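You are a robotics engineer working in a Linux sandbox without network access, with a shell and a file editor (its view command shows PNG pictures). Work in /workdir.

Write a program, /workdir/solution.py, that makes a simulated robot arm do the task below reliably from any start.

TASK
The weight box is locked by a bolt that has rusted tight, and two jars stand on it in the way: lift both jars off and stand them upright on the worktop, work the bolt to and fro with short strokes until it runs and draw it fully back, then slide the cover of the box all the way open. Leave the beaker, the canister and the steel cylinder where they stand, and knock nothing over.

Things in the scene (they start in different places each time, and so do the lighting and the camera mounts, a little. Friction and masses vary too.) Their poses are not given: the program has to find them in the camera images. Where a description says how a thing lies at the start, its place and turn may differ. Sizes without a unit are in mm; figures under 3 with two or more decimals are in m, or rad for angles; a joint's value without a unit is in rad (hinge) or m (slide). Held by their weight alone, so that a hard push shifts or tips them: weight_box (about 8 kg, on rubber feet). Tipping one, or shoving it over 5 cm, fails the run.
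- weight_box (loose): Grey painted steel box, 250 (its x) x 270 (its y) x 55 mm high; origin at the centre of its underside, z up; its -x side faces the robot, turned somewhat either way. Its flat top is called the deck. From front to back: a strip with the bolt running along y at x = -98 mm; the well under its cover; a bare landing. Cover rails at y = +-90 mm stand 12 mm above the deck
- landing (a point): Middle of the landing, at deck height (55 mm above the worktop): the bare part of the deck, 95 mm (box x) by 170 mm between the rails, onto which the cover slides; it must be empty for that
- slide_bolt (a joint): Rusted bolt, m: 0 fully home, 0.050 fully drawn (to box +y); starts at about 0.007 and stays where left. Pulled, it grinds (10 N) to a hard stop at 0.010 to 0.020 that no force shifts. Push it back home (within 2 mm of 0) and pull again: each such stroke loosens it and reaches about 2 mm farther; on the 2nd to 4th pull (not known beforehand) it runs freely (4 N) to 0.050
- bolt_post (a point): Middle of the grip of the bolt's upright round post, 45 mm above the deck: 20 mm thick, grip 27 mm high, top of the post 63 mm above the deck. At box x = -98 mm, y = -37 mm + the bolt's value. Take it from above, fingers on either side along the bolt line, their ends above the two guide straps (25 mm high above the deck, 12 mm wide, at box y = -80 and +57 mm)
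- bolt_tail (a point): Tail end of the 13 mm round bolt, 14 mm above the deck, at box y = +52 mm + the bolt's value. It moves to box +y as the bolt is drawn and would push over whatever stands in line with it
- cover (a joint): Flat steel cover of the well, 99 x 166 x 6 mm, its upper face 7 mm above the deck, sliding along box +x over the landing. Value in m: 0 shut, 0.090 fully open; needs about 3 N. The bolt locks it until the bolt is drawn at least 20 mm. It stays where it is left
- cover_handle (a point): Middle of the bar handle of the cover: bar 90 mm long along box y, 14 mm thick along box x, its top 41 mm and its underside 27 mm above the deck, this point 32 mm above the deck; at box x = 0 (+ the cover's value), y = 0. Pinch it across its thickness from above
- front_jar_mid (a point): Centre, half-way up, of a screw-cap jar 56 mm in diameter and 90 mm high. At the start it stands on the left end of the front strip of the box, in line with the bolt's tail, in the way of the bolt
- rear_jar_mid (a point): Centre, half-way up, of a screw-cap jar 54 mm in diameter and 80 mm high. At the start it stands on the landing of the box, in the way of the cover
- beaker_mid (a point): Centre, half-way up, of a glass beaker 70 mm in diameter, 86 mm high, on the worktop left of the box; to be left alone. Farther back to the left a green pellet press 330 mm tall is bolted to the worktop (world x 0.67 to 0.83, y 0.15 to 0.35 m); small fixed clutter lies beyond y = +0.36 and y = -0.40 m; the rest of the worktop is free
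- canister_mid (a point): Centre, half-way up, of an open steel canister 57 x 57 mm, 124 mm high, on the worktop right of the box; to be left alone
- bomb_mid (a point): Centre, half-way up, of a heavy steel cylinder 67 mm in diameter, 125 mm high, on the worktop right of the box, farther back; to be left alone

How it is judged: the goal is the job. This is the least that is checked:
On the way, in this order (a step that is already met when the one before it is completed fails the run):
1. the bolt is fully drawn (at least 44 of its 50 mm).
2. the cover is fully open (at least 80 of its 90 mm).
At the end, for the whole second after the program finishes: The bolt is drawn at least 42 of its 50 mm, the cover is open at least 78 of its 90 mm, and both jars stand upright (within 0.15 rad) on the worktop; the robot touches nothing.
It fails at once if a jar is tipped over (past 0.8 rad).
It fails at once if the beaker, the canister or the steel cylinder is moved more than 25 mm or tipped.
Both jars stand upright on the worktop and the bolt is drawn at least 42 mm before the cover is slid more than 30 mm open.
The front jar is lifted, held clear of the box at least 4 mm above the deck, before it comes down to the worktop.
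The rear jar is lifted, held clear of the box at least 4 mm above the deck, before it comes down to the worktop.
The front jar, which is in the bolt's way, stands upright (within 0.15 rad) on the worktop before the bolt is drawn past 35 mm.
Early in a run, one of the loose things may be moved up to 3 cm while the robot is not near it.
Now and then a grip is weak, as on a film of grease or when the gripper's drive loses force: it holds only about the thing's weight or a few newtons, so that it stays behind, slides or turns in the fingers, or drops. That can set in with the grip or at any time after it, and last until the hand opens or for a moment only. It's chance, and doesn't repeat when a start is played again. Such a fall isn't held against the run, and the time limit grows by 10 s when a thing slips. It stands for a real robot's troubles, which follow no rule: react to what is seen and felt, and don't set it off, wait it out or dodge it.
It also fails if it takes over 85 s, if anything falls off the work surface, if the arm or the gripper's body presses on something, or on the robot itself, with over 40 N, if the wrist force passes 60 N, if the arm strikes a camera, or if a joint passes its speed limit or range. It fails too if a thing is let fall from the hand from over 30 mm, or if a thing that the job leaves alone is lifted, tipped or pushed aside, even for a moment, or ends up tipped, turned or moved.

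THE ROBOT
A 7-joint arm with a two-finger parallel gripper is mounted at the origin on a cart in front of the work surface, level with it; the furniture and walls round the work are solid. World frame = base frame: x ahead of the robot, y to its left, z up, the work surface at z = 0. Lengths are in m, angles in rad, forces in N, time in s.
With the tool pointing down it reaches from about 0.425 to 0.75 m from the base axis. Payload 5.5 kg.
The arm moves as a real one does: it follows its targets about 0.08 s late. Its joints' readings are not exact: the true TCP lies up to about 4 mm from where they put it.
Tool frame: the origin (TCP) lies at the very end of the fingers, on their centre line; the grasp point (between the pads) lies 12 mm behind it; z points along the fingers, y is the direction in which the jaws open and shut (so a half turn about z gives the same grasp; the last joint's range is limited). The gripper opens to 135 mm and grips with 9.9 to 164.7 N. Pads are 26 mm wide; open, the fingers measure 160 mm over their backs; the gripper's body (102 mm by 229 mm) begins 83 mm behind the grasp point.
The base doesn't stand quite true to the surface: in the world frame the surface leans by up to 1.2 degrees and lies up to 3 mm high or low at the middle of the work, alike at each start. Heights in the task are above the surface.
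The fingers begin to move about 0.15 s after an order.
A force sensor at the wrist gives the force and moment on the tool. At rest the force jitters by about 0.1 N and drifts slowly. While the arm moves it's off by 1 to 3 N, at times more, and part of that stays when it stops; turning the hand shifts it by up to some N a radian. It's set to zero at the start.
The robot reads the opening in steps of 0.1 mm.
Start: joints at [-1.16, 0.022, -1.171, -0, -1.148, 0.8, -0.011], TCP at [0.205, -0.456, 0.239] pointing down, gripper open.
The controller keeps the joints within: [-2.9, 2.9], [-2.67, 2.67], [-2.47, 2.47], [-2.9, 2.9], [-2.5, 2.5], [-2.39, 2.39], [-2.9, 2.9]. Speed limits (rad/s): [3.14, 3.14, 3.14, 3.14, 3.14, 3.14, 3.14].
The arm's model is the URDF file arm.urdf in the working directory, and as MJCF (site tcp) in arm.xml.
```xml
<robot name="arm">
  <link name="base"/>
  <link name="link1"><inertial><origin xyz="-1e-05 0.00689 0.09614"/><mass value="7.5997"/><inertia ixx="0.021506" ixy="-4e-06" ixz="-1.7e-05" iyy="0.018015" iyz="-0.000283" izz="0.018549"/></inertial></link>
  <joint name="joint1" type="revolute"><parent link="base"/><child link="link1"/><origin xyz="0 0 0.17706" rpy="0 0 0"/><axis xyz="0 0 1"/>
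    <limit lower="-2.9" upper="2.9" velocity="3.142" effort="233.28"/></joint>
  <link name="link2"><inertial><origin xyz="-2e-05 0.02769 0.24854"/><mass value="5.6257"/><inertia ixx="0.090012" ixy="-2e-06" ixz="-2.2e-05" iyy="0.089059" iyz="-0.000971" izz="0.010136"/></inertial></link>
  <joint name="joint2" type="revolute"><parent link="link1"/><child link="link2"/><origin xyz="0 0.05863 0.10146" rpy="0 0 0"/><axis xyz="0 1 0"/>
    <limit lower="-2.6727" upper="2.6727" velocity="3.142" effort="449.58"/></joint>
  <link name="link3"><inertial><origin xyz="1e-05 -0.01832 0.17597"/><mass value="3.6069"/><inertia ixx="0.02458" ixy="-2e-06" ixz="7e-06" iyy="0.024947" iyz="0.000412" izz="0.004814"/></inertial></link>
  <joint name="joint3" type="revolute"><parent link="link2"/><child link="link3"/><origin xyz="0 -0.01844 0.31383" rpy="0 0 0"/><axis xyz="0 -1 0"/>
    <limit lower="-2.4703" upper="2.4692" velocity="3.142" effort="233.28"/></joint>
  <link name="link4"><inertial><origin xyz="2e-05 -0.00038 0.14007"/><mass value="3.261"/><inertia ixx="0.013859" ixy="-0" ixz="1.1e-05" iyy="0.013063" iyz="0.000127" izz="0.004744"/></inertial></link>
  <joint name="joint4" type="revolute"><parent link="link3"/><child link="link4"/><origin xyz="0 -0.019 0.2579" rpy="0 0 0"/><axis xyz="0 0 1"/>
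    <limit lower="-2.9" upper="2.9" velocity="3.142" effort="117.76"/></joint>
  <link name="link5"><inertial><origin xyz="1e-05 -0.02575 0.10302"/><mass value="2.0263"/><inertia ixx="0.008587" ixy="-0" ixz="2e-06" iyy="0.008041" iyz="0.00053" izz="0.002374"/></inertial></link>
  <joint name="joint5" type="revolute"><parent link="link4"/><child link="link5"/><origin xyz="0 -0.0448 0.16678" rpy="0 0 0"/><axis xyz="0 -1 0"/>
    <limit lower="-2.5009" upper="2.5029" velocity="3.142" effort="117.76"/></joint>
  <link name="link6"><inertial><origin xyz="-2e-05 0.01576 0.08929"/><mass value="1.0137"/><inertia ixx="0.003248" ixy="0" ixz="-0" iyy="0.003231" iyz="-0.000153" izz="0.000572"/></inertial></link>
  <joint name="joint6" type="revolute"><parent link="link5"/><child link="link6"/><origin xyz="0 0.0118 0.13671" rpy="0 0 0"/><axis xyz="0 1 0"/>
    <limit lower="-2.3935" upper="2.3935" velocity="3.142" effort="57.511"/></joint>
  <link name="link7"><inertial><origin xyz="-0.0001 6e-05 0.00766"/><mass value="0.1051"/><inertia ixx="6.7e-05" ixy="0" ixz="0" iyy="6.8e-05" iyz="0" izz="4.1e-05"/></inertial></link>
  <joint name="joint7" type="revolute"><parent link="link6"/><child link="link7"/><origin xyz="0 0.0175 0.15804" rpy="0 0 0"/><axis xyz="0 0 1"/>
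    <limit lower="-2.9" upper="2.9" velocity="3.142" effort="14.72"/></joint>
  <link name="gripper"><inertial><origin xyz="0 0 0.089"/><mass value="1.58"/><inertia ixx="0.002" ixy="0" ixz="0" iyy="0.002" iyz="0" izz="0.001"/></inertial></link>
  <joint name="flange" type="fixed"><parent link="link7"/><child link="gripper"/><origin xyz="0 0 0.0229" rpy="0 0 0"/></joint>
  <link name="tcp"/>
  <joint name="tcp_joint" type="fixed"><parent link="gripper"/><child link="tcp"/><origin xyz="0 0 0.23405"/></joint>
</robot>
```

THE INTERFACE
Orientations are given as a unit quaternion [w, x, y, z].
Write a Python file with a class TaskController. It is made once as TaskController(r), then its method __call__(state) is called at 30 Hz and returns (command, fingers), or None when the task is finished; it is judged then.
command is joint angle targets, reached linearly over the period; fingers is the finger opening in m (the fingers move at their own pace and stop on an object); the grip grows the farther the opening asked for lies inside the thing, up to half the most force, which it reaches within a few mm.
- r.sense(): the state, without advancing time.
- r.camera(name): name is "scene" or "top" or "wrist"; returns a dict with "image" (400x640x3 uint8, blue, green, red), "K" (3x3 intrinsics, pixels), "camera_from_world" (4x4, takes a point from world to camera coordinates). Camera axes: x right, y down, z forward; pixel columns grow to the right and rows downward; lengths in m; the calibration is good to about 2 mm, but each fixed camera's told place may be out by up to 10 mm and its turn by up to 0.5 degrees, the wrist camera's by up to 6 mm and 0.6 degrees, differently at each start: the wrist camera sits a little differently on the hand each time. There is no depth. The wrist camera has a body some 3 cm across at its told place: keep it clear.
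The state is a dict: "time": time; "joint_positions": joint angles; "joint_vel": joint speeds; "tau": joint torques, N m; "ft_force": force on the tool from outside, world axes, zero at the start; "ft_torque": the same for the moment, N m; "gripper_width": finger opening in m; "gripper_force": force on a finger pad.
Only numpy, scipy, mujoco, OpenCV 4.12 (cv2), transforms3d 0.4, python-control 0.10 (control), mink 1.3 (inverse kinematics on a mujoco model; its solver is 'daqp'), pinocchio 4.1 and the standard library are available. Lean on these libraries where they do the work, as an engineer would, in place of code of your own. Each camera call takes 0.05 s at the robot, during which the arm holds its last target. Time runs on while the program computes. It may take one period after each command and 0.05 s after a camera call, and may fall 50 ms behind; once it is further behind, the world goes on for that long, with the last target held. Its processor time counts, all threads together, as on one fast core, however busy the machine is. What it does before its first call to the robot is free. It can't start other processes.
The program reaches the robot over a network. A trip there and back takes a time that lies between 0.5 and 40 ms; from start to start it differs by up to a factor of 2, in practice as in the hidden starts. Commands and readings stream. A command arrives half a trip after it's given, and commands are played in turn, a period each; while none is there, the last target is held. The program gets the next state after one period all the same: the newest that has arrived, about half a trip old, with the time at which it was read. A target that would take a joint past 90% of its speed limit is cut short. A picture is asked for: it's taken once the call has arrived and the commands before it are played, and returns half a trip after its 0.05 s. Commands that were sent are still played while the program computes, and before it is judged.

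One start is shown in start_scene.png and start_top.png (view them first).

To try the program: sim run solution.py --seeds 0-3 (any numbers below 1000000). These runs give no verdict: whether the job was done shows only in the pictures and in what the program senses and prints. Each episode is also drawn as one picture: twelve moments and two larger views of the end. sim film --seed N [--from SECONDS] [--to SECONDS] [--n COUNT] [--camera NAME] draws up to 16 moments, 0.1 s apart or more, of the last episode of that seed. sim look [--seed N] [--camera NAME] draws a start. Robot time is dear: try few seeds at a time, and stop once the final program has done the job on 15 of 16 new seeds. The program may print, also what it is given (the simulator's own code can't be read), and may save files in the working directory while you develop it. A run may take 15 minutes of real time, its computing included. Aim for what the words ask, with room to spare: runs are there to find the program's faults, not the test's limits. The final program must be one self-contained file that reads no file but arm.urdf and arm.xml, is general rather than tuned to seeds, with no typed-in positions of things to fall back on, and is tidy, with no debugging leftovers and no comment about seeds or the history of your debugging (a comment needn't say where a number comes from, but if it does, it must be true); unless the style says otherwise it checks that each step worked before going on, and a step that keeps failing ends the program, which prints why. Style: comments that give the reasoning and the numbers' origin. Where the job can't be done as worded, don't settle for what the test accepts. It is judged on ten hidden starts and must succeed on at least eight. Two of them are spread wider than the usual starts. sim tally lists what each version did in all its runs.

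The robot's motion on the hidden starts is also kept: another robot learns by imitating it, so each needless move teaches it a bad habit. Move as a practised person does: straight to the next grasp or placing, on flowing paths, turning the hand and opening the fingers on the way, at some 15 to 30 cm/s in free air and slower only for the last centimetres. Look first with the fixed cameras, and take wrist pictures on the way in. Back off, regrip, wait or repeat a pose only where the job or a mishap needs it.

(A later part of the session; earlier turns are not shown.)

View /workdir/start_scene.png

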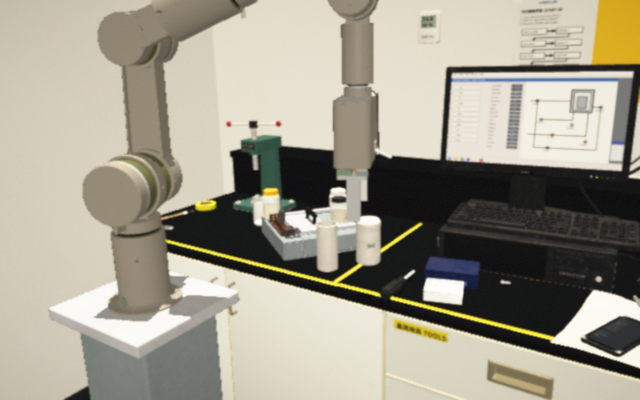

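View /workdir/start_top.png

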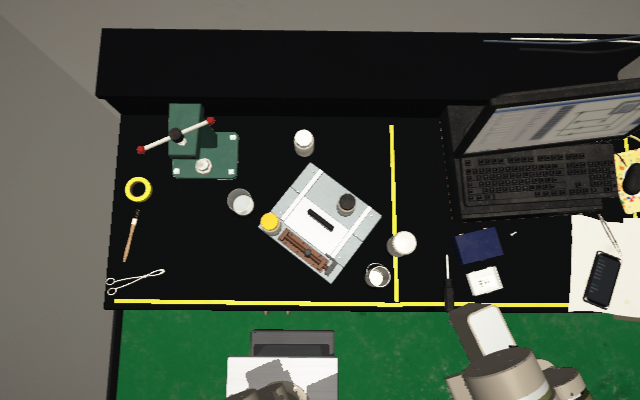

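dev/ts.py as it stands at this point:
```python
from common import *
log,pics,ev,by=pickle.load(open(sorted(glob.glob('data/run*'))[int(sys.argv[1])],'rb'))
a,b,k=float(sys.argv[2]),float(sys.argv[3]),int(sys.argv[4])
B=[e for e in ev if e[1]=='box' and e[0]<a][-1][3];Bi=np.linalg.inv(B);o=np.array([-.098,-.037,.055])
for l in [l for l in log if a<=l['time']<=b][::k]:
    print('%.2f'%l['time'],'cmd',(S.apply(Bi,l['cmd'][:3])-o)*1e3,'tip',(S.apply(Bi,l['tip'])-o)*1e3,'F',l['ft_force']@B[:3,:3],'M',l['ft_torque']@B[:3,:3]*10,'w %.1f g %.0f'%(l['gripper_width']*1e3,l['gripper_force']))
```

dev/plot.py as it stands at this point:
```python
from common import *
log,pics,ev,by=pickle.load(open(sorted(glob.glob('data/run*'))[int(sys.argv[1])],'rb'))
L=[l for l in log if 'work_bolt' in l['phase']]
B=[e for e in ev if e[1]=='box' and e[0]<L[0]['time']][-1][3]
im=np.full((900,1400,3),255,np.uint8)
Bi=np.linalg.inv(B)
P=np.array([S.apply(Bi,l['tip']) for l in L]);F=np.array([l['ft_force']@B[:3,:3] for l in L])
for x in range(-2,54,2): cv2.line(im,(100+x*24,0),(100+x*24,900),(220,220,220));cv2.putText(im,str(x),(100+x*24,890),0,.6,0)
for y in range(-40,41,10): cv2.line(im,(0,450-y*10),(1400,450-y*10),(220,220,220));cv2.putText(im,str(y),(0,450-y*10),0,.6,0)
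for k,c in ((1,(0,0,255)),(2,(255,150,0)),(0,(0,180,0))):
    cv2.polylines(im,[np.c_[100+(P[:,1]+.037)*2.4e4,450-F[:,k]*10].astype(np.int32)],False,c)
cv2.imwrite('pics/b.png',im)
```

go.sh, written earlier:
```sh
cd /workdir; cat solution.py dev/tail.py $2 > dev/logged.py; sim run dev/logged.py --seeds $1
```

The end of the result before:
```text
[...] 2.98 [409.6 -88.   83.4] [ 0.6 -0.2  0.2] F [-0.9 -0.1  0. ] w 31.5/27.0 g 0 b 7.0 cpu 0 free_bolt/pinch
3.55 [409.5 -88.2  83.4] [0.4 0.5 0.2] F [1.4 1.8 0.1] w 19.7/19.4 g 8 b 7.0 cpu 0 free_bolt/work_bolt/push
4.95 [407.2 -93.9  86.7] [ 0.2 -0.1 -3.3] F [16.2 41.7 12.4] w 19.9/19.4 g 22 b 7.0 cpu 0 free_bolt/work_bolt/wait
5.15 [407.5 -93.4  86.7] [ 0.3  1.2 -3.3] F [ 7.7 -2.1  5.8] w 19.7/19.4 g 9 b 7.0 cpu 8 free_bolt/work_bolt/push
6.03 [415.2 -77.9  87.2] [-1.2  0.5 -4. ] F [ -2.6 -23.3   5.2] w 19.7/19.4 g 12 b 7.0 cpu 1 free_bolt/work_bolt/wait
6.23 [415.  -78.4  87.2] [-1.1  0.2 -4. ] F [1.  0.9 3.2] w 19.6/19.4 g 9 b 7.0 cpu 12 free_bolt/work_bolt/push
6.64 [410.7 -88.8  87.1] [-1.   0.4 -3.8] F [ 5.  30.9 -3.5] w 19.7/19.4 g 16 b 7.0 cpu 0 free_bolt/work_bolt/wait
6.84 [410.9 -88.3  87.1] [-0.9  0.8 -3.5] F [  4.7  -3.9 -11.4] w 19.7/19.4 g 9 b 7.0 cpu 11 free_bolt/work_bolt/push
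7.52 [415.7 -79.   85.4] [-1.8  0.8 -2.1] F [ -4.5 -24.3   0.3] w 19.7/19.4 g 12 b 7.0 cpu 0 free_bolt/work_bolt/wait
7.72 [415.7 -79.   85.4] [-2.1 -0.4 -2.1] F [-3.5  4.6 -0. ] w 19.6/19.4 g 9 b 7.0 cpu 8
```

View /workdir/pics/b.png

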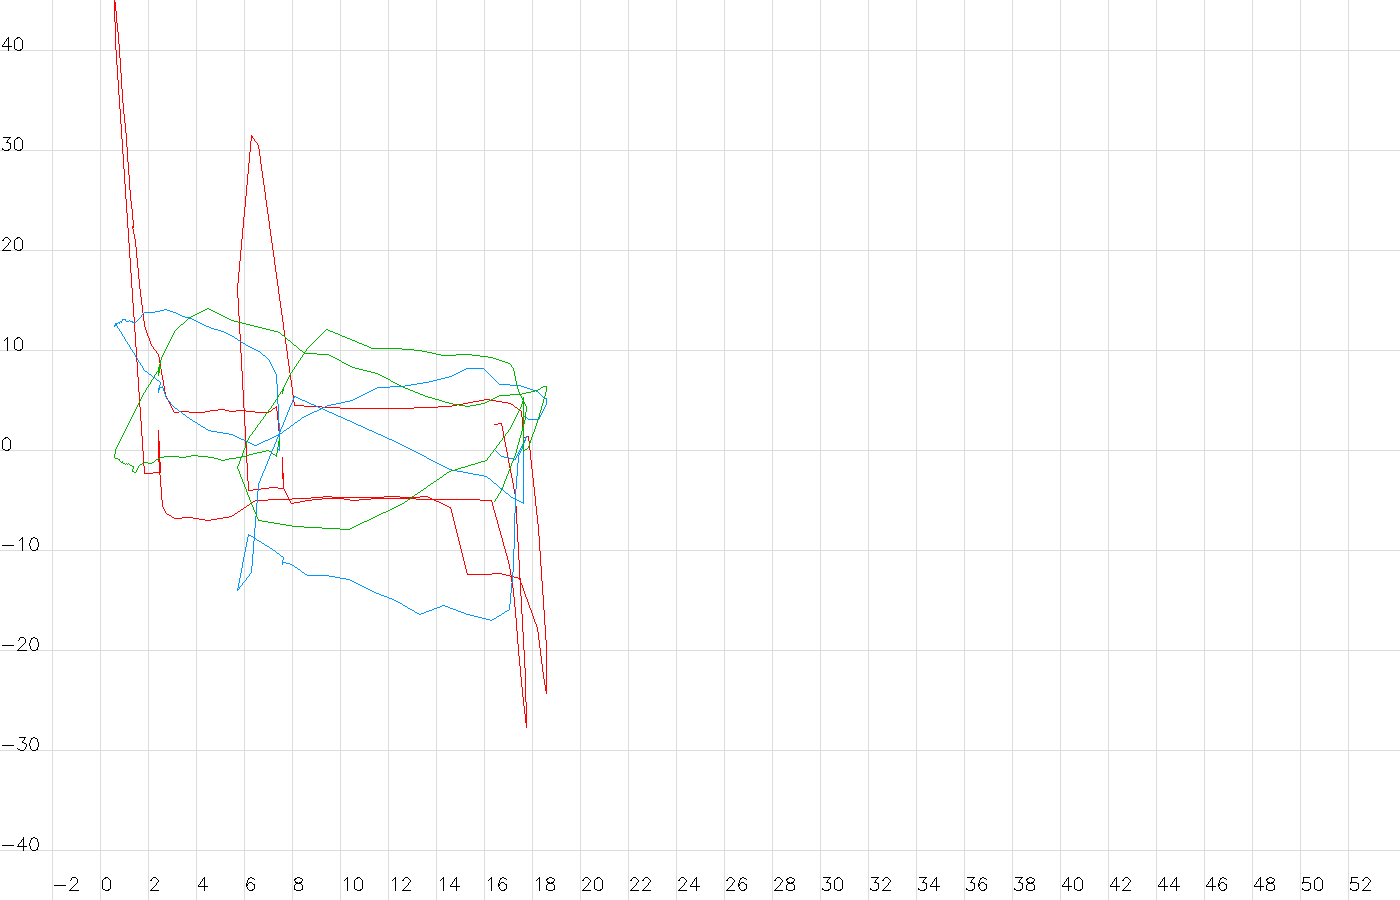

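```bash
cd /workdir; python dev/ts.py -1 5.3 7.0 1 | cut -c1-110; echo; python dev/ts.py -3 16.9 18.0 1 | cut -c1-110
```

```text
5.30 cmd [ 0.1  3.3 37.3] tip [-0.1  2.4 33.9] F [8.2 0.8 6.1] M [  2.3 -22.3   0.6] w 19.7 g 9
5.33 cmd [ 0.2  4.3 37.3] tip [-0.1  2.4 33.9] F [ 8.2 -0.6  6.2] M [  0.1 -22.3   0.5] w 19.7 g 9
5.37 cmd [ 0.2  5.3 37.4] tip [-0.1  2.6 33.9] F [ 9.4 -5.7  6.4] M [-13.7 -25.3   0.5] w 19.7 g 9
5.40 cmd [ 0.3  6.3 37.4] tip [-0.1  2.8 33.9] F [10.1 -6.4  5.1] M [-15.4 -27.5   0.8] w 19.7 g 9
5.43 cmd [ 0.4  7.3 37.4] tip [-0.1  3.1 33.9] F [11.8 -6.8  4.2] M [-15.6 -31.1   0.9] w 19.6 g 9
5.47 cmd [ 0.5  8.3 37.4] tip [-0.2  3.7 33.9] F [13.3 -6.8  3.2] M [-15.5 -35.3   0.6] w 19.6 g 9
5.50 cmd [ 0.6  9.4 37.4] tip [-0.2  4.5 34. ] F [14.2 -7.   1.9] M [-15.7 -37.6   0.4] w 19.6 g 9
5.53 cmd [ 0.7 10.4 37.4] tip [-0.2  5.5 34. ] F [13.  -6.6  1.5] M [-15.6 -33.2   0.3] w 19.6 g 9
5.57 cmd [ 0.8 11.4 37.4] tip [-0.2  6.5 34. ] F [12.4 -5.1  0.4] M [-11.3 -32.5   0.3] w 19.6 g 9
5.60 cmd [ 0.9 12.4 37.4] tip [-0.1  7.5 33.9] F [11.7 -5.   1.5] M [-11.6 -31.1   0.3] w 19.6 g 9
5.63 cmd [ 1.  13.4 37.4] tip [-0.1  8.5 33.9] F [ 9.7 -4.8  3.3] M [-11.4 -26.7   0.3] w 19.6 g 9
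5.67 cmd [ 1.  14.4 37.4] tip [-0.1  9.5 33.9] F [ 9.6 -4.7  4.5] M [-11.4 -24.5   0.4] w 19.6 g 9
5.70 cmd [ 1.1 15.5 37.4] tip [-0.  10.5 33.8] F [ 8.2 -5.   4.9] M [-11.3 -22.    0.2] w 19.6 g 9
5.73 cmd [ 1.1 16.5 37.5] tip [-0.  11.6 33.8] F [ 7.6 -4.9  6.2] M [-11.2 -19.3   0.3] w 19.6 g 9
5.77 cmd [ 1.1 17.5 37.5] tip [ 0.  12.6 33.8] F [ 6.3 -4.8  6.4] M [-11.1 -16.9   0.3] w 19.6 g 9
5.80 cmd [ 1.2 18.5 37.5] tip [ 0.  13.6 33.8] F [ 5.3 -4.7  6.8] M [-11.1 -14.6   0.3] w 19.6 g 9
5.83 cmd [ 1.2 19.5 37.6] tip [ 0.1 14.6 33.8] F [ 4.6 -5.8  7.3] M [-15.3 -12.8   0.3] w 19.6 g 9
5.87 cmd [ 1.2 20.5 37.6] tip [ 0.1 15.3 33.8] F [  4.4 -12.4   8.1] M [-30.  -12.    0.2] w 19.7 g 10
5.90 cmd [ 1.2 21.5 37.7] tip [ 0.1 16.  33.7] F [  4.6 -12.5   8.2] M [-29.5 -12.6   0.3] w 19.7 g 10
5.93 cmd [ 1.3 22.5 37.7] tip [ 0.1 16.7 33.8] F [  5.4 -12.3   6.5] M [-30.3 -14.4   0.3] w 19.7 g 10
5.97 cmd [ 1.3 23.5 37.7] tip [ 0.1 17.5 33.8] F [  5.5 -12.8   6.4] M [-31.1 -14.5   0.4] w 19.7 g 10
6.00 cmd [ 1.3 24.6 37.8] tip [ 0.1 18.2 33.8] F [  6.  -17.9   5.9] M [-45.8 -16.    0.3] w 19.7 g 11
6.03 cmd [ 1.3 18.5 37.8] tip [ 0.1 18.5 33.8] F [  6.4 -22.5   5.2] M [-56.  -17.6   0.2] w 19.7 g 12
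6.07 cmd [ 1.3 18.5 37.8] tip [ 0.1 18.6 33.7] F [  6.3 -24.4   5.2] M [-60.6 -17.7   0.2] w 19.7 g 12
6.10 cmd [ 1.3 18.5 37.8] tip [ 0.1 18.6 33.7] F [  5.9 -19.7   4.6] M [-51.2 -16.6   0.2] w 19.7 g 11
6.13 cmd [ 1.3 18.5 37.8] tip [ 0.2 18.3 33.7] F [ 3.2 -7.8  3. ] M [-18.6 -10.    0.5] w 19.7 g 8
6.17 cmd [ 1.3 18.5 37.8] tip [ 0.2 17.8 33.7] F [0.2 1.3 3.1] M [ 4.4 -2.8  0.4] w 19.6 g 9
6.20 cmd [ 1.3 18.5 37.8] tip [ 0.2 17.7 33.7] F [-0.1  1.3  3.5] M [ 3.9 -1.3  0.3] w 19.6 g 9
6.23 cmd [ 1.3 17.9 37.8] tip [ 0.2 17.7 33.7] F [0.6 1.2 3.2] M [ 3.5 -2.7  0.2] w 19.6 g 9
6.34 cmd [ 1.3 16.8 37.8] tip [ 0.1 17.6 33.9] F [ 5.3  1.8 -5.2] M [  4.6 -14.5   0.1] w 19.6 g 9
6.38 cmd [ 1.4 15.2 37.7] tip [ 0.1 17.6 33.9] F [ 5.   1.8 -5.3] M [  4.4 -13.7   0. ] w 19.6 g 9
6.41 cmd [ 1.4 13.  37.7] tip [ 0.1 17.6 33.9] F [ 4.5  3.9 -5.3] M [  8.5 -12.6   0.1] w 19.6 g 9
6.44 cmd [ 1.4 10.3 37.7] tip [ 0.2 17.1 33.9] F [ 2.2  4.7 -4.6] M [10.7 -7.5 -0. ] w 19.6 g 9
6.47 cmd [ 1.4  7.6 37.7] tip [ 0.2 16.1 33.8] F [-1.   5.1 -2.6] M [11.4  0.4  0. ] w 19.6 g 9
6.51 cmd [ 1.4  5.  37.7] tip [ 0.2 14.6 33.9] F [-2.2  4.4 -1.9] M [11.4  1.6 -0. ] w 19.6 g 9
6.54 cmd [ 1.4  2.3 37.7] tip [ 0.3 12.6 33.8] F [-5.4  4.2  0.6] M [11.4 10.9  0. ] w 19.6 g 9
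6.58 cmd [ 1.3 -0.4 37.7] tip [ 0.3 10.4 33.8] F [-8.   4.2  2.9] M [11.1 17.   0.1] w 19.6 g 9
6.61 cmd [ 1.3 -3.1 37.7] tip [ 0.2  8.1 33.8] F [-7.6  4.4  5.3] M [11.3 16.4  0.1] w 19.6 g 9
6.64 cmd [ 1.3  6.6 37.7] tip [ 0.3  6.6 33.9] F [-7.1 30.5 -3.4] M [76.4 15.6  0.7] w 19.7 g 16
6.67 cmd [ 1.3  6.6 37.7] tip [ 0.3  6.3 34. ] F [ -5.3  31.4 -12.3] M [74.6 10.9  0.6] w 19.7 g 16
6.71 cmd [ 1.3  6.6 37.7] tip [ 0.4  5.7 34.1] F [ -1.7  16.1 -14.1] M [42.8  3.4  0.2] w 19.7 g 11
6.74 cmd [ 1.3  6.6 37.7] tip [ 0.3  6.2 34.1] F [ 1.1 -4.1 -8.4] M [-10.1  -4.7   0.1] w 19.7 g 8
6.78 cmd [ 1.3  6.6 37.7] tip [ 0.2  7.2 34.1] F [  4.4  -3.7 -10. ] M [-10.9 -13.3   0.3] w 19.7 g 9
6.81 cmd [ 1.3  6.6 37.7] tip [ 0.2  7.6 34.1] F [  6.2  -3.8 -10.8] M [-10.8 -17.3   0.4] w 19.7 g 9
6.84 cmd [ 1.3  7.2 37.6] tip [ 0.2  7.6 34.1] F [  5.9  -1.8 -11.3] M [ -5.2 -16.8   0.5] w 19.7 g 9
6.95 cmd [ 1.4  8.2 37.5] tip [ 0.2  7.6 34.1] F [  5.6  -0.8 -11.5] M [ -2.8 -16.5   0.5] w 19.7 g 9
6.98 cmd [ 1.4  9.2 37.5] tip [ 0.2  7.6 34.1] F [  5.6  -0.8 -11.5] M [ -2.9 -16.4   0.6] w 19.7 g 9

16.91 cmd [-0.6 12.3 33.8] tip [-0.8 14.9 31.9] F [-1.   2.8 16.7] M [ 9.6  1.7 -0. ] w 19.7 g 8
16.94 cmd [-0.6 10.9 33.9] tip [-0.8 13.4 31.2] F [-1.4  3.  17.6] M [10.1  2.5  0. ] w 19.6 g 9
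16.98 cmd [-0.6  9.6 34.1] tip [-0.8 12.1 31. ] F [-2.1  3.4 18.6] M [10.5  2.9 -0. ] w 19.6 g 9
17.01 cmd [-0.6  8.3 34.2] tip [-0.8 10.9 31. ] F [-1.2  3.4 16.1] M [10.5  1.8 -0.1] w 19.6 g 9
17.04 cmd [-0.6  6.9 34.3] tip [-0.8  9.6 31.1] F [-1.1  3.6 14.1] M [10.5  1.3 -0.2] w 19.6 g 9
17.07 cmd [-0.6  5.6 34.4] tip [-0.8  8.4 31.1] F [-0.6  3.9 12.3] M [10.6  0.6 -0.1] w 19.6 g 9
17.11 cmd [-0.6  4.3 34.5] tip [-0.8  7.3 31.1] F [-1.2 11.7  9.7] M [30.5  1.1 -0.3] w 19.7 g 10
17.14 cmd [-0.6  2.9 34.5] tip [-0.8  7.  31.1] F [-1.6 18.   8. ] M [45.   2.3 -0.2] w 19.7 g 11
17.18 cmd [-0.6  2.1 34.6] tip [-0.8  6.9 31.1] F [-1.2 19.9  6.4] M [49.4  1.  -0.4] w 19.7 g 12
17.21 cmd [-0.6  1.7 34.6] tip [-0.8  6.7 31.1] F [-1.1 24.7  4.6] M [61.3  1.  -0.3] w 19.7 g 13
17.24 cmd [-0.6  1.3 34.6] tip [-0.8  6.5 31.1] F [-1.2 29.1  3.8] M [72.6  1.3 -0.2] w 19.7 g 15
17.27 cmd [-0.6  0.9 34.6] tip [-0.8  6.4 31.1] F [-0.9 31.3  3.1] M [77.6  0.7 -0.2] w 19.7 g 16
17.31 cmd [-0.6  0.5 34.6] tip [-0.7  6.3 31.1] F [-1.1 32.6  2.6] M [80.7  0.5 -0.1] w 19.8 g 17
17.34 cmd [-0.7  6.8 31.1] tip [-0.7  6.3 31.1] F [-0.9 34.3  2.3] M [84.7  0.7 -0.3] w 19.8 g 17
17.38 cmd [-0.7  7.9 31.1] tip [-0.7  6.2 31.1] F [-0.9 35.8  2.1] M [88.4  0.8 -0.2] w 19.8 g 18
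17.41 cmd [-0.7  9.3 31.1] tip [-0.7  6.2 31. ] F [-1.4 32.6  8.5] M [80.7  2.1 -0.1] w 19.8 g 16
17.44 cmd [-0.7 10.6 31.3] tip [-0.7  6.7 30.7] F [-1.1  9.2 16.7] M [25.5  1.4  0.1] w 19.7 g 8
17.48 cmd [-0.7 11.9 31.4] tip [-0.8  7.5 30.3] F [ 0.7 -4.1 16.2] M [-10.5  -3.2   0. ] w 19.7 g 9
17.51 cmd [-0.7 13.3 31.5] tip [-0.8  8.  30.2] F [ 0.2 -4.9 16.9] M [-11.1  -2.3   0.2] w 19.7 g 9
17.54 cmd [-0.7 14.6 31.7] tip [-0.8  8.5 30.3] F [ 2.3 -4.9 15.6] M [-11.5  -7.6   0.3] w 19.7 g 9
17.57 cmd [-0.7 15.9 31.8] tip [-0.9  9.2 30.3] F [ 5.  -4.9 13.8] M [-11.8 -14.9   0.2] w 19.7 g 10
17.61 cmd [-0.7 16.7 31.9] tip [-0.9 10.1 30.3] F [ 6.7 -4.8 12.9] M [-11.9 -18.8   0.3] w 19.7 g 10
17.64 cmd [-0.6 17.1 32. ] tip [-0.9 11.2 30.3] F [ 7.8 -4.6 11.8] M [-11.8 -20.5   0.3] w 19.7 g 10
17.68 cmd [-0.6 17.6 32. ] tip [-0.9 12.4 30.3] F [ 9.6 -4.4 10.7] M [-11.1 -26.9   0.2] w 19.7 g 10
17.71 cmd [-0.5 18.  32.1] tip [-0.9 13.4 30.4] F [10.1 -4.5  9.8] M [-10.8 -28.2   0.2] w 19.7 g 10
17.74 cmd [-0.4 18.4 32.2] tip [-0.9 14.2 30.4] F [ 8.9 -4.5  9.3] M [-10.8 -24.7   0.2] w 19.7 g 10
17.77 cmd [-0.4 18.8 32.2] tip [-0.9 14.7 30.4] F [ 8.9 -4.4  8.6] M [-11.  -24.4   0.2] w 19.7 g 10
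17.81 cmd [-0.3 19.2 32.3] tip [-0.9 15.2 30.4] F [ 9.  -4.6  8.4] M [-11.2 -24.2   0.2] w 19.7 g 10
17.84 cmd [-0.3 19.6 32.3] tip [-0.9 15.6 30.4] F [ 8.7 -4.4  8. ] M [-11.3 -23.3   0.3] w 19.7 g 10
17.88 cmd [-0.2 20.1 32.4] tip [-0.8 16.  30.4] F [ 8.5 -4.4  7.3] M [-11.2 -22.8   0.3] w 19.7 g 10
17.91 cmd [-0.2 20.5 32.4] tip [-0.8 16.4 30.4] F [ 8.2 -4.5  7.4] M [-11.1 -22.5   0.3] w 19.7 g 10
17.94 cmd [-0.1 20.9 32.5] tip [-0.8 16.8 30.3] F [ 8.1 -4.6 15. ] M [-11.1 -21.7   0.4] w 19.7 g 10
17.98 cmd [-0.1 21.3 32.7] tip [-0.8 17.2 30.2] F [ 7.2 -4.6 18.2] M [-11.  -19.3   0.1] w 19.7 g 10
```

```bash
cd /workdir; cat > dev/x1.py <<'E'
class TaskController(TaskController):
    def clear_jar(s,*a):
        return
        yield
    def work_bolt(s,bias):
        ax=s.box[:3,1];home=s.tip@ax-.0075
        at=lambda:s.tip@ax-home
        f=lambda:abs((s.force-bias)@ax)
        for v in (.012,.04,.07):
            yield from s.push(ax,.045,lambda x:.03,20,bias,lambda:at()>.027)
            if at()>.026: break
            yield from s.push(-ax,.045,lambda x:v if at()>.0055 else .015,50,bias,lambda:at()<.0028 and f()>16)
            s.wrist_view()
        yield from s.push(ax,.045,lambda x:.03,20,bias,lambda:at()>.027)
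        raise Failure('probe')
E
bash dev/go.sh 0-0 dev/x1.py;  python dev/plot.py -1; python dev/ts.py -1 4.6 12 2 | awk '{print}' | cut -c1-100
```

View /workdir/pics/b.png

```text
seed 0: ran (11.68 s, 0.07 s of it while the program computed)
  peaks (forces smoothed over 0.04 s; joint_speed as a share of its limit): {'wrist_N': 34.5, 'joint_speed': 0.21}
  printed:
    stopped at 10.4 s: probe
seed 0 drawn, picture: /workdir/pics/film_9_0.png
1 run
4.62 cmd [ 0.4 12.9 37.1] tip [-0.9 15.5 32.5] F [-6.3  3.7 13. ] M [ 9.7 13.7 -0.1] w 19.6 g 9
4.69 cmd [ 0.4 12.1 37.3] tip [-0.9 14.8 32.5] F [-7.   3.6 13.6] M [ 9.7 14.8 -0.2] w 19.6 g 9
4.76 cmd [ 0.3 11.3 37.5] tip [-0.9 14.  32.5] F [-7.3  3.7 13.6] M [ 9.9 15.7 -0.1] w 19.6 g 9
4.83 cmd [ 0.2 10.4 37.7] tip [-0.9 13.2 32.5] F [-7.8  3.9 14. ] M [10.  17.  -0.2] w 19.6 g 9
4.89 cmd [ 0.2  9.6 38. ] tip [-0.9 12.4 32.5] F [-7.3  4.  14.7] M [10.2 15.9  0. ] w 19.6 g 9
4.96 cmd [ 0.1  8.8 38.2] tip [-0.9 11.6 32.5] F [-6.1  4.  15.3] M [10.  12.8 -0. ] w 19.6 g 9
5.03 cmd [ 0.1  8.  38.5] tip [-1.  10.8 32.5] F [-5.9  3.9 15.7] M [10.1 12.2 -0. ] w 19.6 g 9
5.09 cmd [ 0.1  7.2 38.7] tip [-1.   9.9 32.5] F [-5.9  3.9 16.3] M [10.2 11.9  0. ] w 19.6 g 9
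5.16 cmd [ 0.   6.4 39. ] tip [-1.   9.1 32.5] F [-6.   3.5 17. ] M [10.2 11.7 -0.1] w 19.6 g 9
5.22 cmd [ 0.   5.5 39.2] tip [-1.   8.3 32.6] F [-4.9  3.6  8.2] M [ 9.7 10.6 -0.1] w 19.6 g 9
5.29 cmd [ 0.   4.7 39.2] tip [-1.   7.6 32.7] F [-4.8  6.4  2.6] M [16.5 10.3  0.2] w 19.6 g 9
5.36 cmd [-0.   3.9 39.2] tip [-1.   7.3 32.8] F [-4.6  9.7 -0.9] M [23.6  9.4  0. ] w 19.7 g 10
5.42 cmd [-0.   3.1 39.2] tip [-1.   7.2 32.8] F [-4.3 12.1 -4.1] M [29.7  8.6  0.1] w 19.7 g 10
5.49 cmd [-0.   2.3 39.1] tip [-1.   7.1 32.9] F [-3.8 15.1 -6.9] M [37.   7.8  0.2] w 19.7 g 11
5.56 cmd [-0.   1.5 39. ] tip [-1.   7.  32.9] F [-3.5 18.1 -9.6] M [43.6  7.2  0.3] w 19.7 g 11
5.62 cmd [-0.   0.7 38.8] tip [-1.   6.8 33. ] F [ -3.6  21.1 -11.9] M [50.6  6.8  0.4] w 19.7 g 12
5.69 cmd [-0.  -0.1 38.6] tip [-1.   6.7 33. ] F [ -3.1  23.8 -14. ] M [57.3  6.2  0.4] w 19.7 g 13
5.76 cmd [-0.  -0.9 38.4] tip [-0.9  6.6 33. ] F [ -2.8  26.8 -16. ] M [64.2  5.7  0.5] w 19.7 g 14
5.83 cmd [-0.  -1.7 38.2] tip [-1.   5.8 33. ] F [ -2.4  16.8 -14.5] M [39.7  4.4  0.2] w 19.7 g 11
5.89 cmd [-0.  -2.7 38. ] tip [-1.   4.6 33.1] F [ -1.   10.6 -12.4] M [25.6  1.4  0.1] w 19.7 g 10
5.96 cmd [-0.  -3.7 37.8] tip [-1.1  3.6 33. ] F [-1.6 10.6 -8.7] M [24.9  2.7  0.1] w 19.7 g 10
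6.03 cmd [-0.  -4.7 37.8] tip [-1.   2.5 33. ] F [-2.9 10.8 -6.5] M [25.1  5.2  0.1] w 19.7 g 10
6.09 cmd [-0.   2.2 37.7] tip [-1.1  1.6 33. ] F [-0.7 18.8 -9. ] M [44.8 -0.1  0.2] w 19.7 g 12
6.24 cmd [-0.   4.2 37.5] tip [-1.1  1.2 33. ] F [ 0.5 25.5 -9.7] M [62.9 -3.1  0.1] w 19.7 g 14
6.31 cmd [ 0.   6.2 37.5] tip [-1.3  3.5 33. ] F [ 8.3 -6.2 -6. ] M [-15.2 -23.6   0.1] w 19.7 g 9
6.38 cmd [ 0.3  8.2 37.4] tip [-1.4  5.3 33. ] F [15.5 -5.9 -9.1] M [-15.1 -39.4   0.4] w 19.7 g 9
6.44 cmd [ 0.5 10.3 37.2] tip [-1.4  6.9 33.1] F [ 13.4  -5.1 -11. ] M [-12.4 -35.2   0.5] w 19.7 g 
6.51 cmd [ 0.7 12.3 37. ] tip [-1.3  8.7 33.1] F [ 12.3  -5.5 -12.7] M [-12.5 -33.4   0.6] w 19.7 g 
6.58 cmd [ 0.8 14.3 36.8] tip [-1.3 10.6 33.1] F [ 11.7  -5.3 -14.4] M [-12.5 -31.2   0.4] w 19.7 g 
6.64 cmd [ 1.  16.4 36.6] tip [-1.3 12.5 33.1] F [ 11.1  -5.2 -11.8] M [-12.6 -28.5   0.3] w 19.7 g 
6.71 cmd [ 1.1 18.4 36.6] tip [-1.3 14.5 32.8] F [10.  -4.6  1.8] M [-11.9 -25.8   0.3] w 19.6 g 9
6.78 cmd [ 1.2 20.4 36.6] tip [-1.2 16.5 32.7] F [ 7.1 -5.3  2.2] M [-13.8 -20.    0.3] w 19.7 g 9
6.84 cmd [ 1.3 22.5 36.6] tip [-1.1 17.8 32.7] F [  5.6 -12.1   4.3] M [-29.2 -15.5   0.3] w 19.7 g 
6.91 cmd [ 1.3 24.5 36.7] tip [-1.1 19.2 32.7] F [  3.3 -12.8   6.1] M [-31.5 -11.    0.3] w 19.7 g 
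6.97 cmd [ 1.3 19.9 36.8] tip [-1.  20.5 32.6] F [  2.7 -23.1   7.7] M [-57.4  -8.7  -0.2] w 19.7 g 
7.04 cmd [ 1.3 17.5 36.9] tip [-1.  20.6 32.7] F [  3.4 -20.2   5.5] M [-51.3 -10.3  -0.2] w 19.7 g 
7.11 cmd [ 1.3 14.8 36.9] tip [-0.9 19.7 32.6] F [-4.   5.3  4.3] M [11.6  7.   0.5] w 19.7 g 9
7.17 cmd [ 1.3 12.1 37. ] tip [-0.9 17.8 32.6] F [-5.9  4.2  6.2] M [10.1 11.8  0.1] w 19.6 g 9
7.24 cmd [ 1.2  9.4 37. ] tip [-0.9 15.6 32.6] F [-9.3  4.5  8. ] M [10.6 21.3  0.1] w 19.6 g 9
7.31 cmd [ 1.1  6.7 37.2] tip [-0.9 13.2 32.6] F [-10.9   4.2  10.7] M [10.5 24.9  0.2] w 19.6 g 9
7.38 cmd [ 1.   4.  37.4] tip [-0.9 10.6 32.6] F [-9.9  4.4 13.3] M [10.7 22.7  0.1] w 19.6 g 9
7.44 cmd [ 0.8  1.3 37.5] tip [-0.9  8.  32.7] F [-10.2   4.4   6.9] M [10.4 22.2  0. ] w 19.6 g 9
7.51 cmd [ 0.8 -1.4 37.5] tip [-0.9  6.9 32.9] F [-8.4 20.5 -7.5] M [49.4 18.8  0.6] w 19.7 g 12
7.58 cmd [ 0.7 -4.  37.4] tip [-1.   6.6 32.9] F [-4.6 29.4 -9.2] M [70.4  9.9  0.7] w 19.7 g 15
7.64 cmd [ 0.7 -6.7 37.2] tip [-0.9  5.8 32.9] F [ -1.5  32.  -10.7] M [75.9  1.7  0.4] w 19.8 g 16
7.71 cmd [ 0.7 -8.  37.1] tip [-0.9  3.3 32.9] F [-3.  29.2 -8.1] M [69.4  5.2  0.5] w 19.8 g 15
7.85 cmd [ 0.7  3.5 37. ] tip [-0.9 -0.5 32.9] F [ 0.3 33.1 -8.5] M [80.1 -2.4  0.2] w 19.8 g 17
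7.92 cmd [ 0.8  5.5 37. ] tip [-1.2  1.  33. ] F [  5.7 -11.2  -2.2] M [-26.2 -18.5   0.2] w 19.7 g 
7.98 cmd [ 0.9  7.5 36.9] tip [-1.2  4.3 33. ] F [11.3 -6.1 -7.4] M [-14.8 -30.5   0.6] w 19.7 g 9
8.05 cmd [ 1.1  9.6 36.8] tip [-1.2  6.3 33. ] F [13.1 -4.4 -9.6] M [-11.9 -34.4   0.4] w 19.7 g 9
8.12 cmd [ 1.3 11.6 36.6] tip [-1.2  8.2 33. ] F [ 11.   -4.9 -10.7] M [-12.2 -29.4   0.4] w 19.7 g 
8.18 cmd [ 1.4 13.6 36.5] tip [-1.1 10.  33.1] F [ 10.3  -4.9 -12.6] M [-12.5 -27.4   0.4] w 19.7 g 
8.25 cmd [ 1.6 15.7 36.3] tip [-1.1 11.9 33. ] F [10.2 -5.3 -8.4] M [-12.3 -26.8   0.4] w 19.7 g 9
8.32 cmd [ 1.7 17.7 36.3] tip [-1.1 13.9 32.7] F [ 7.6 -5.   1.7] M [-11.8 -20.6   0.5] w 19.7 g 9
8.38 cmd [ 1.7 19.7 36.3] tip [-1.  15.9 32.7] F [ 5.8 -5.1  2.3] M [-11.9 -16.8   0.5] w 19.7 g 9
8.45 cmd [ 1.8 21.7 36.3] tip [-1.  17.6 32.7] F [  4.5 -13.1   4.4] M [-32.2 -13.8   0.3] w 19.7 g 
8.52 cmd [ 1.8 23.7 36.4] tip [-0.9 18.8 32.7] F [  2.7 -12.2   5.2] M [-30.3  -9.1   0.5] w 19.7 g 
8.58 cmd [ 1.8 25.7 36.4] tip [-0.9 20.4 32.6] F [  1.7 -13.3   6. ] M [-34.1  -6.1   0.3] w 19.7 g 
8.65 cmd [ 1.8 19.3 36.5] tip [-0.9 21.1 32.6] F [  3.1 -24.    6.6] M [-58.2  -9.2  -0.1] w 19.7 g 
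8.72 cmd [ 1.8 15.4 36.5] tip [-0.8 20.8 32.6] F [-0.1 -8.5  4.5] M [-21.5  -1.4   0.2] w 19.7 g 9
8.78 cmd [ 1.7 10.7 36.6] tip [-0.7 19.3 32.6] F [-7.7  5.2  5.8] M [11.4 18.6  0.4] w 19.6 g 9
8.85 cmd [ 1.6  6.  36.7] tip [-0.7 16.  32.6] F [-11.9   4.7   8.4] M [11.2 26.2  0.2] w 19.6 g 9
8.92 cmd [ 1.5  1.3 36.8] tip [-0.7 11.9 32.6] F [-12.7   4.4  13.2] M [11.3 28.7  0.1] w 19.6 g 9
8.98 cmd [ 1.3 -3.4 36.9] tip [-0.7  7.4 32.8] F [-11.5   4.    2.3] M [10.8 26.3  0.1] w 19.6 g 9
9.05 cmd [ 1.2 -7.5 36.9] tip [-0.7  5.  32.9] F [-7.2 31.9 -6.8] M [79.3 15.4  0.9] w 19.7 g 17
9.12 cmd [ 1.2 -9.4 36.7] tip [-0.7  4.  32.9] F [ -1.1  33.  -10.1] M [78.2  0.6  0.3] w 19.8 g 16
9.18 cmd [  1.2 -10.4  36.7] tip [-0.7 -0.3 33. ] F [ 0.4  4.2 -5.5] M [11.4 -3.1  0.3] w 19.7 g 9
9.32 cmd [ 1.2  0.  36.6] tip [-0.5 -2.7 32.9] F [-1.9 30.1 -6.9] M [73.1  3.   0.4] w 19.8 g 16
9.39 cmd [ 1.2  2.  36.5] tip [-0.7 -1.4 33. ] F [  3.1 -13.9  -0.4] M [-34.6 -10.9   0.2] w 19.7 g 
9.46 cmd [ 1.4  4.1 36.5] tip [-0.9  1.2 33. ] F [10.7 -4.6 -7.6] M [-11.6 -28.8   0.4] w 19.7 g 9
9.53 cmd [ 1.5  6.1 36.4] tip [-0.9  3.  33. ] F [11.2 -4.7 -9.5] M [-12.1 -29.2   0.5] w 19.7 g 9
9.59 cmd [ 1.7  8.1 36.2] tip [-0.9  4.8 33. ] F [ 12.4  -4.9 -10.2] M [-12.3 -31.5   0.4] w 19.7 g 
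9.66 cmd [ 1.8 10.2 36.1] tip [-0.9  6.6 33. ] F [ 10.4  -5.3 -11.7] M [-12.4 -26.4   0.5] w 19.7 g 
9.72 cmd [ 2.  12.2 35.9] tip [-0.8  8.5 33.1] F [  9.4  -5.1 -14.1] M [-12.5 -24.7   0.4] w 19.7 g 
9.79 cmd [ 2.1 14.2 35.7] tip [-0.8 10.4 32.9] F [ 8.6 -4.8 -7. ] M [-12.1 -23.6   0.5] w 19.7 g 9
9.86 cmd [ 2.1 16.3 35.7] tip [-0.8 12.4 32.7] F [ 6.3 -4.9  2.3] M [-11.8 -17.9   0.6] w 19.7 g 9
9.93 cmd [ 2.2 18.3 35.7] tip [-0.8 14.4 32.7] F [ 5.  -4.7  2.4] M [-11.8 -14.5   0.5] w 19.7 g 9
9.99 cmd [ 2.2 20.3 35.7] tip [-0.7 16.5 32.7] F [ 2.9 -4.6  3.1] M [-11.7 -10.4   0.5] w 19.7 g 9
10.06 cmd [ 2.2 22.3 35.7] tip [-0.7 18.5 32.6] F [ 2.  -4.1  4.5] M [-11.6  -7.    0.5] w 19.7 g 9
10.12 cmd [ 2.2 24.3 35.8] tip [-0.7 20.5 32.6] F [ 1.1 -4.2  4.8] M [-11.6  -4.4   0.5] w 19.7 g 9
10.19 cmd [ 2.2 26.3 35.8] tip [-0.7 22.6 32.6] F [-0.8 -4.4  0.8] M [-11.8  -0.9   0.6] w 19.7 g 9
10.26 cmd [ 2.2 28.3 35.7] tip [-0.7 24.7 32.8] F [-0.6 -4.9 -7.7] M [-12.   -1.4   0.6] w 19.7 g 9
10.32 cmd [ 2.2 30.3 35.5] tip [-0.6 26.4 32.9] F [ -0.3  -5.2 -13.5] M [-12.7  -0.5   0.4] w 19.7 g
```

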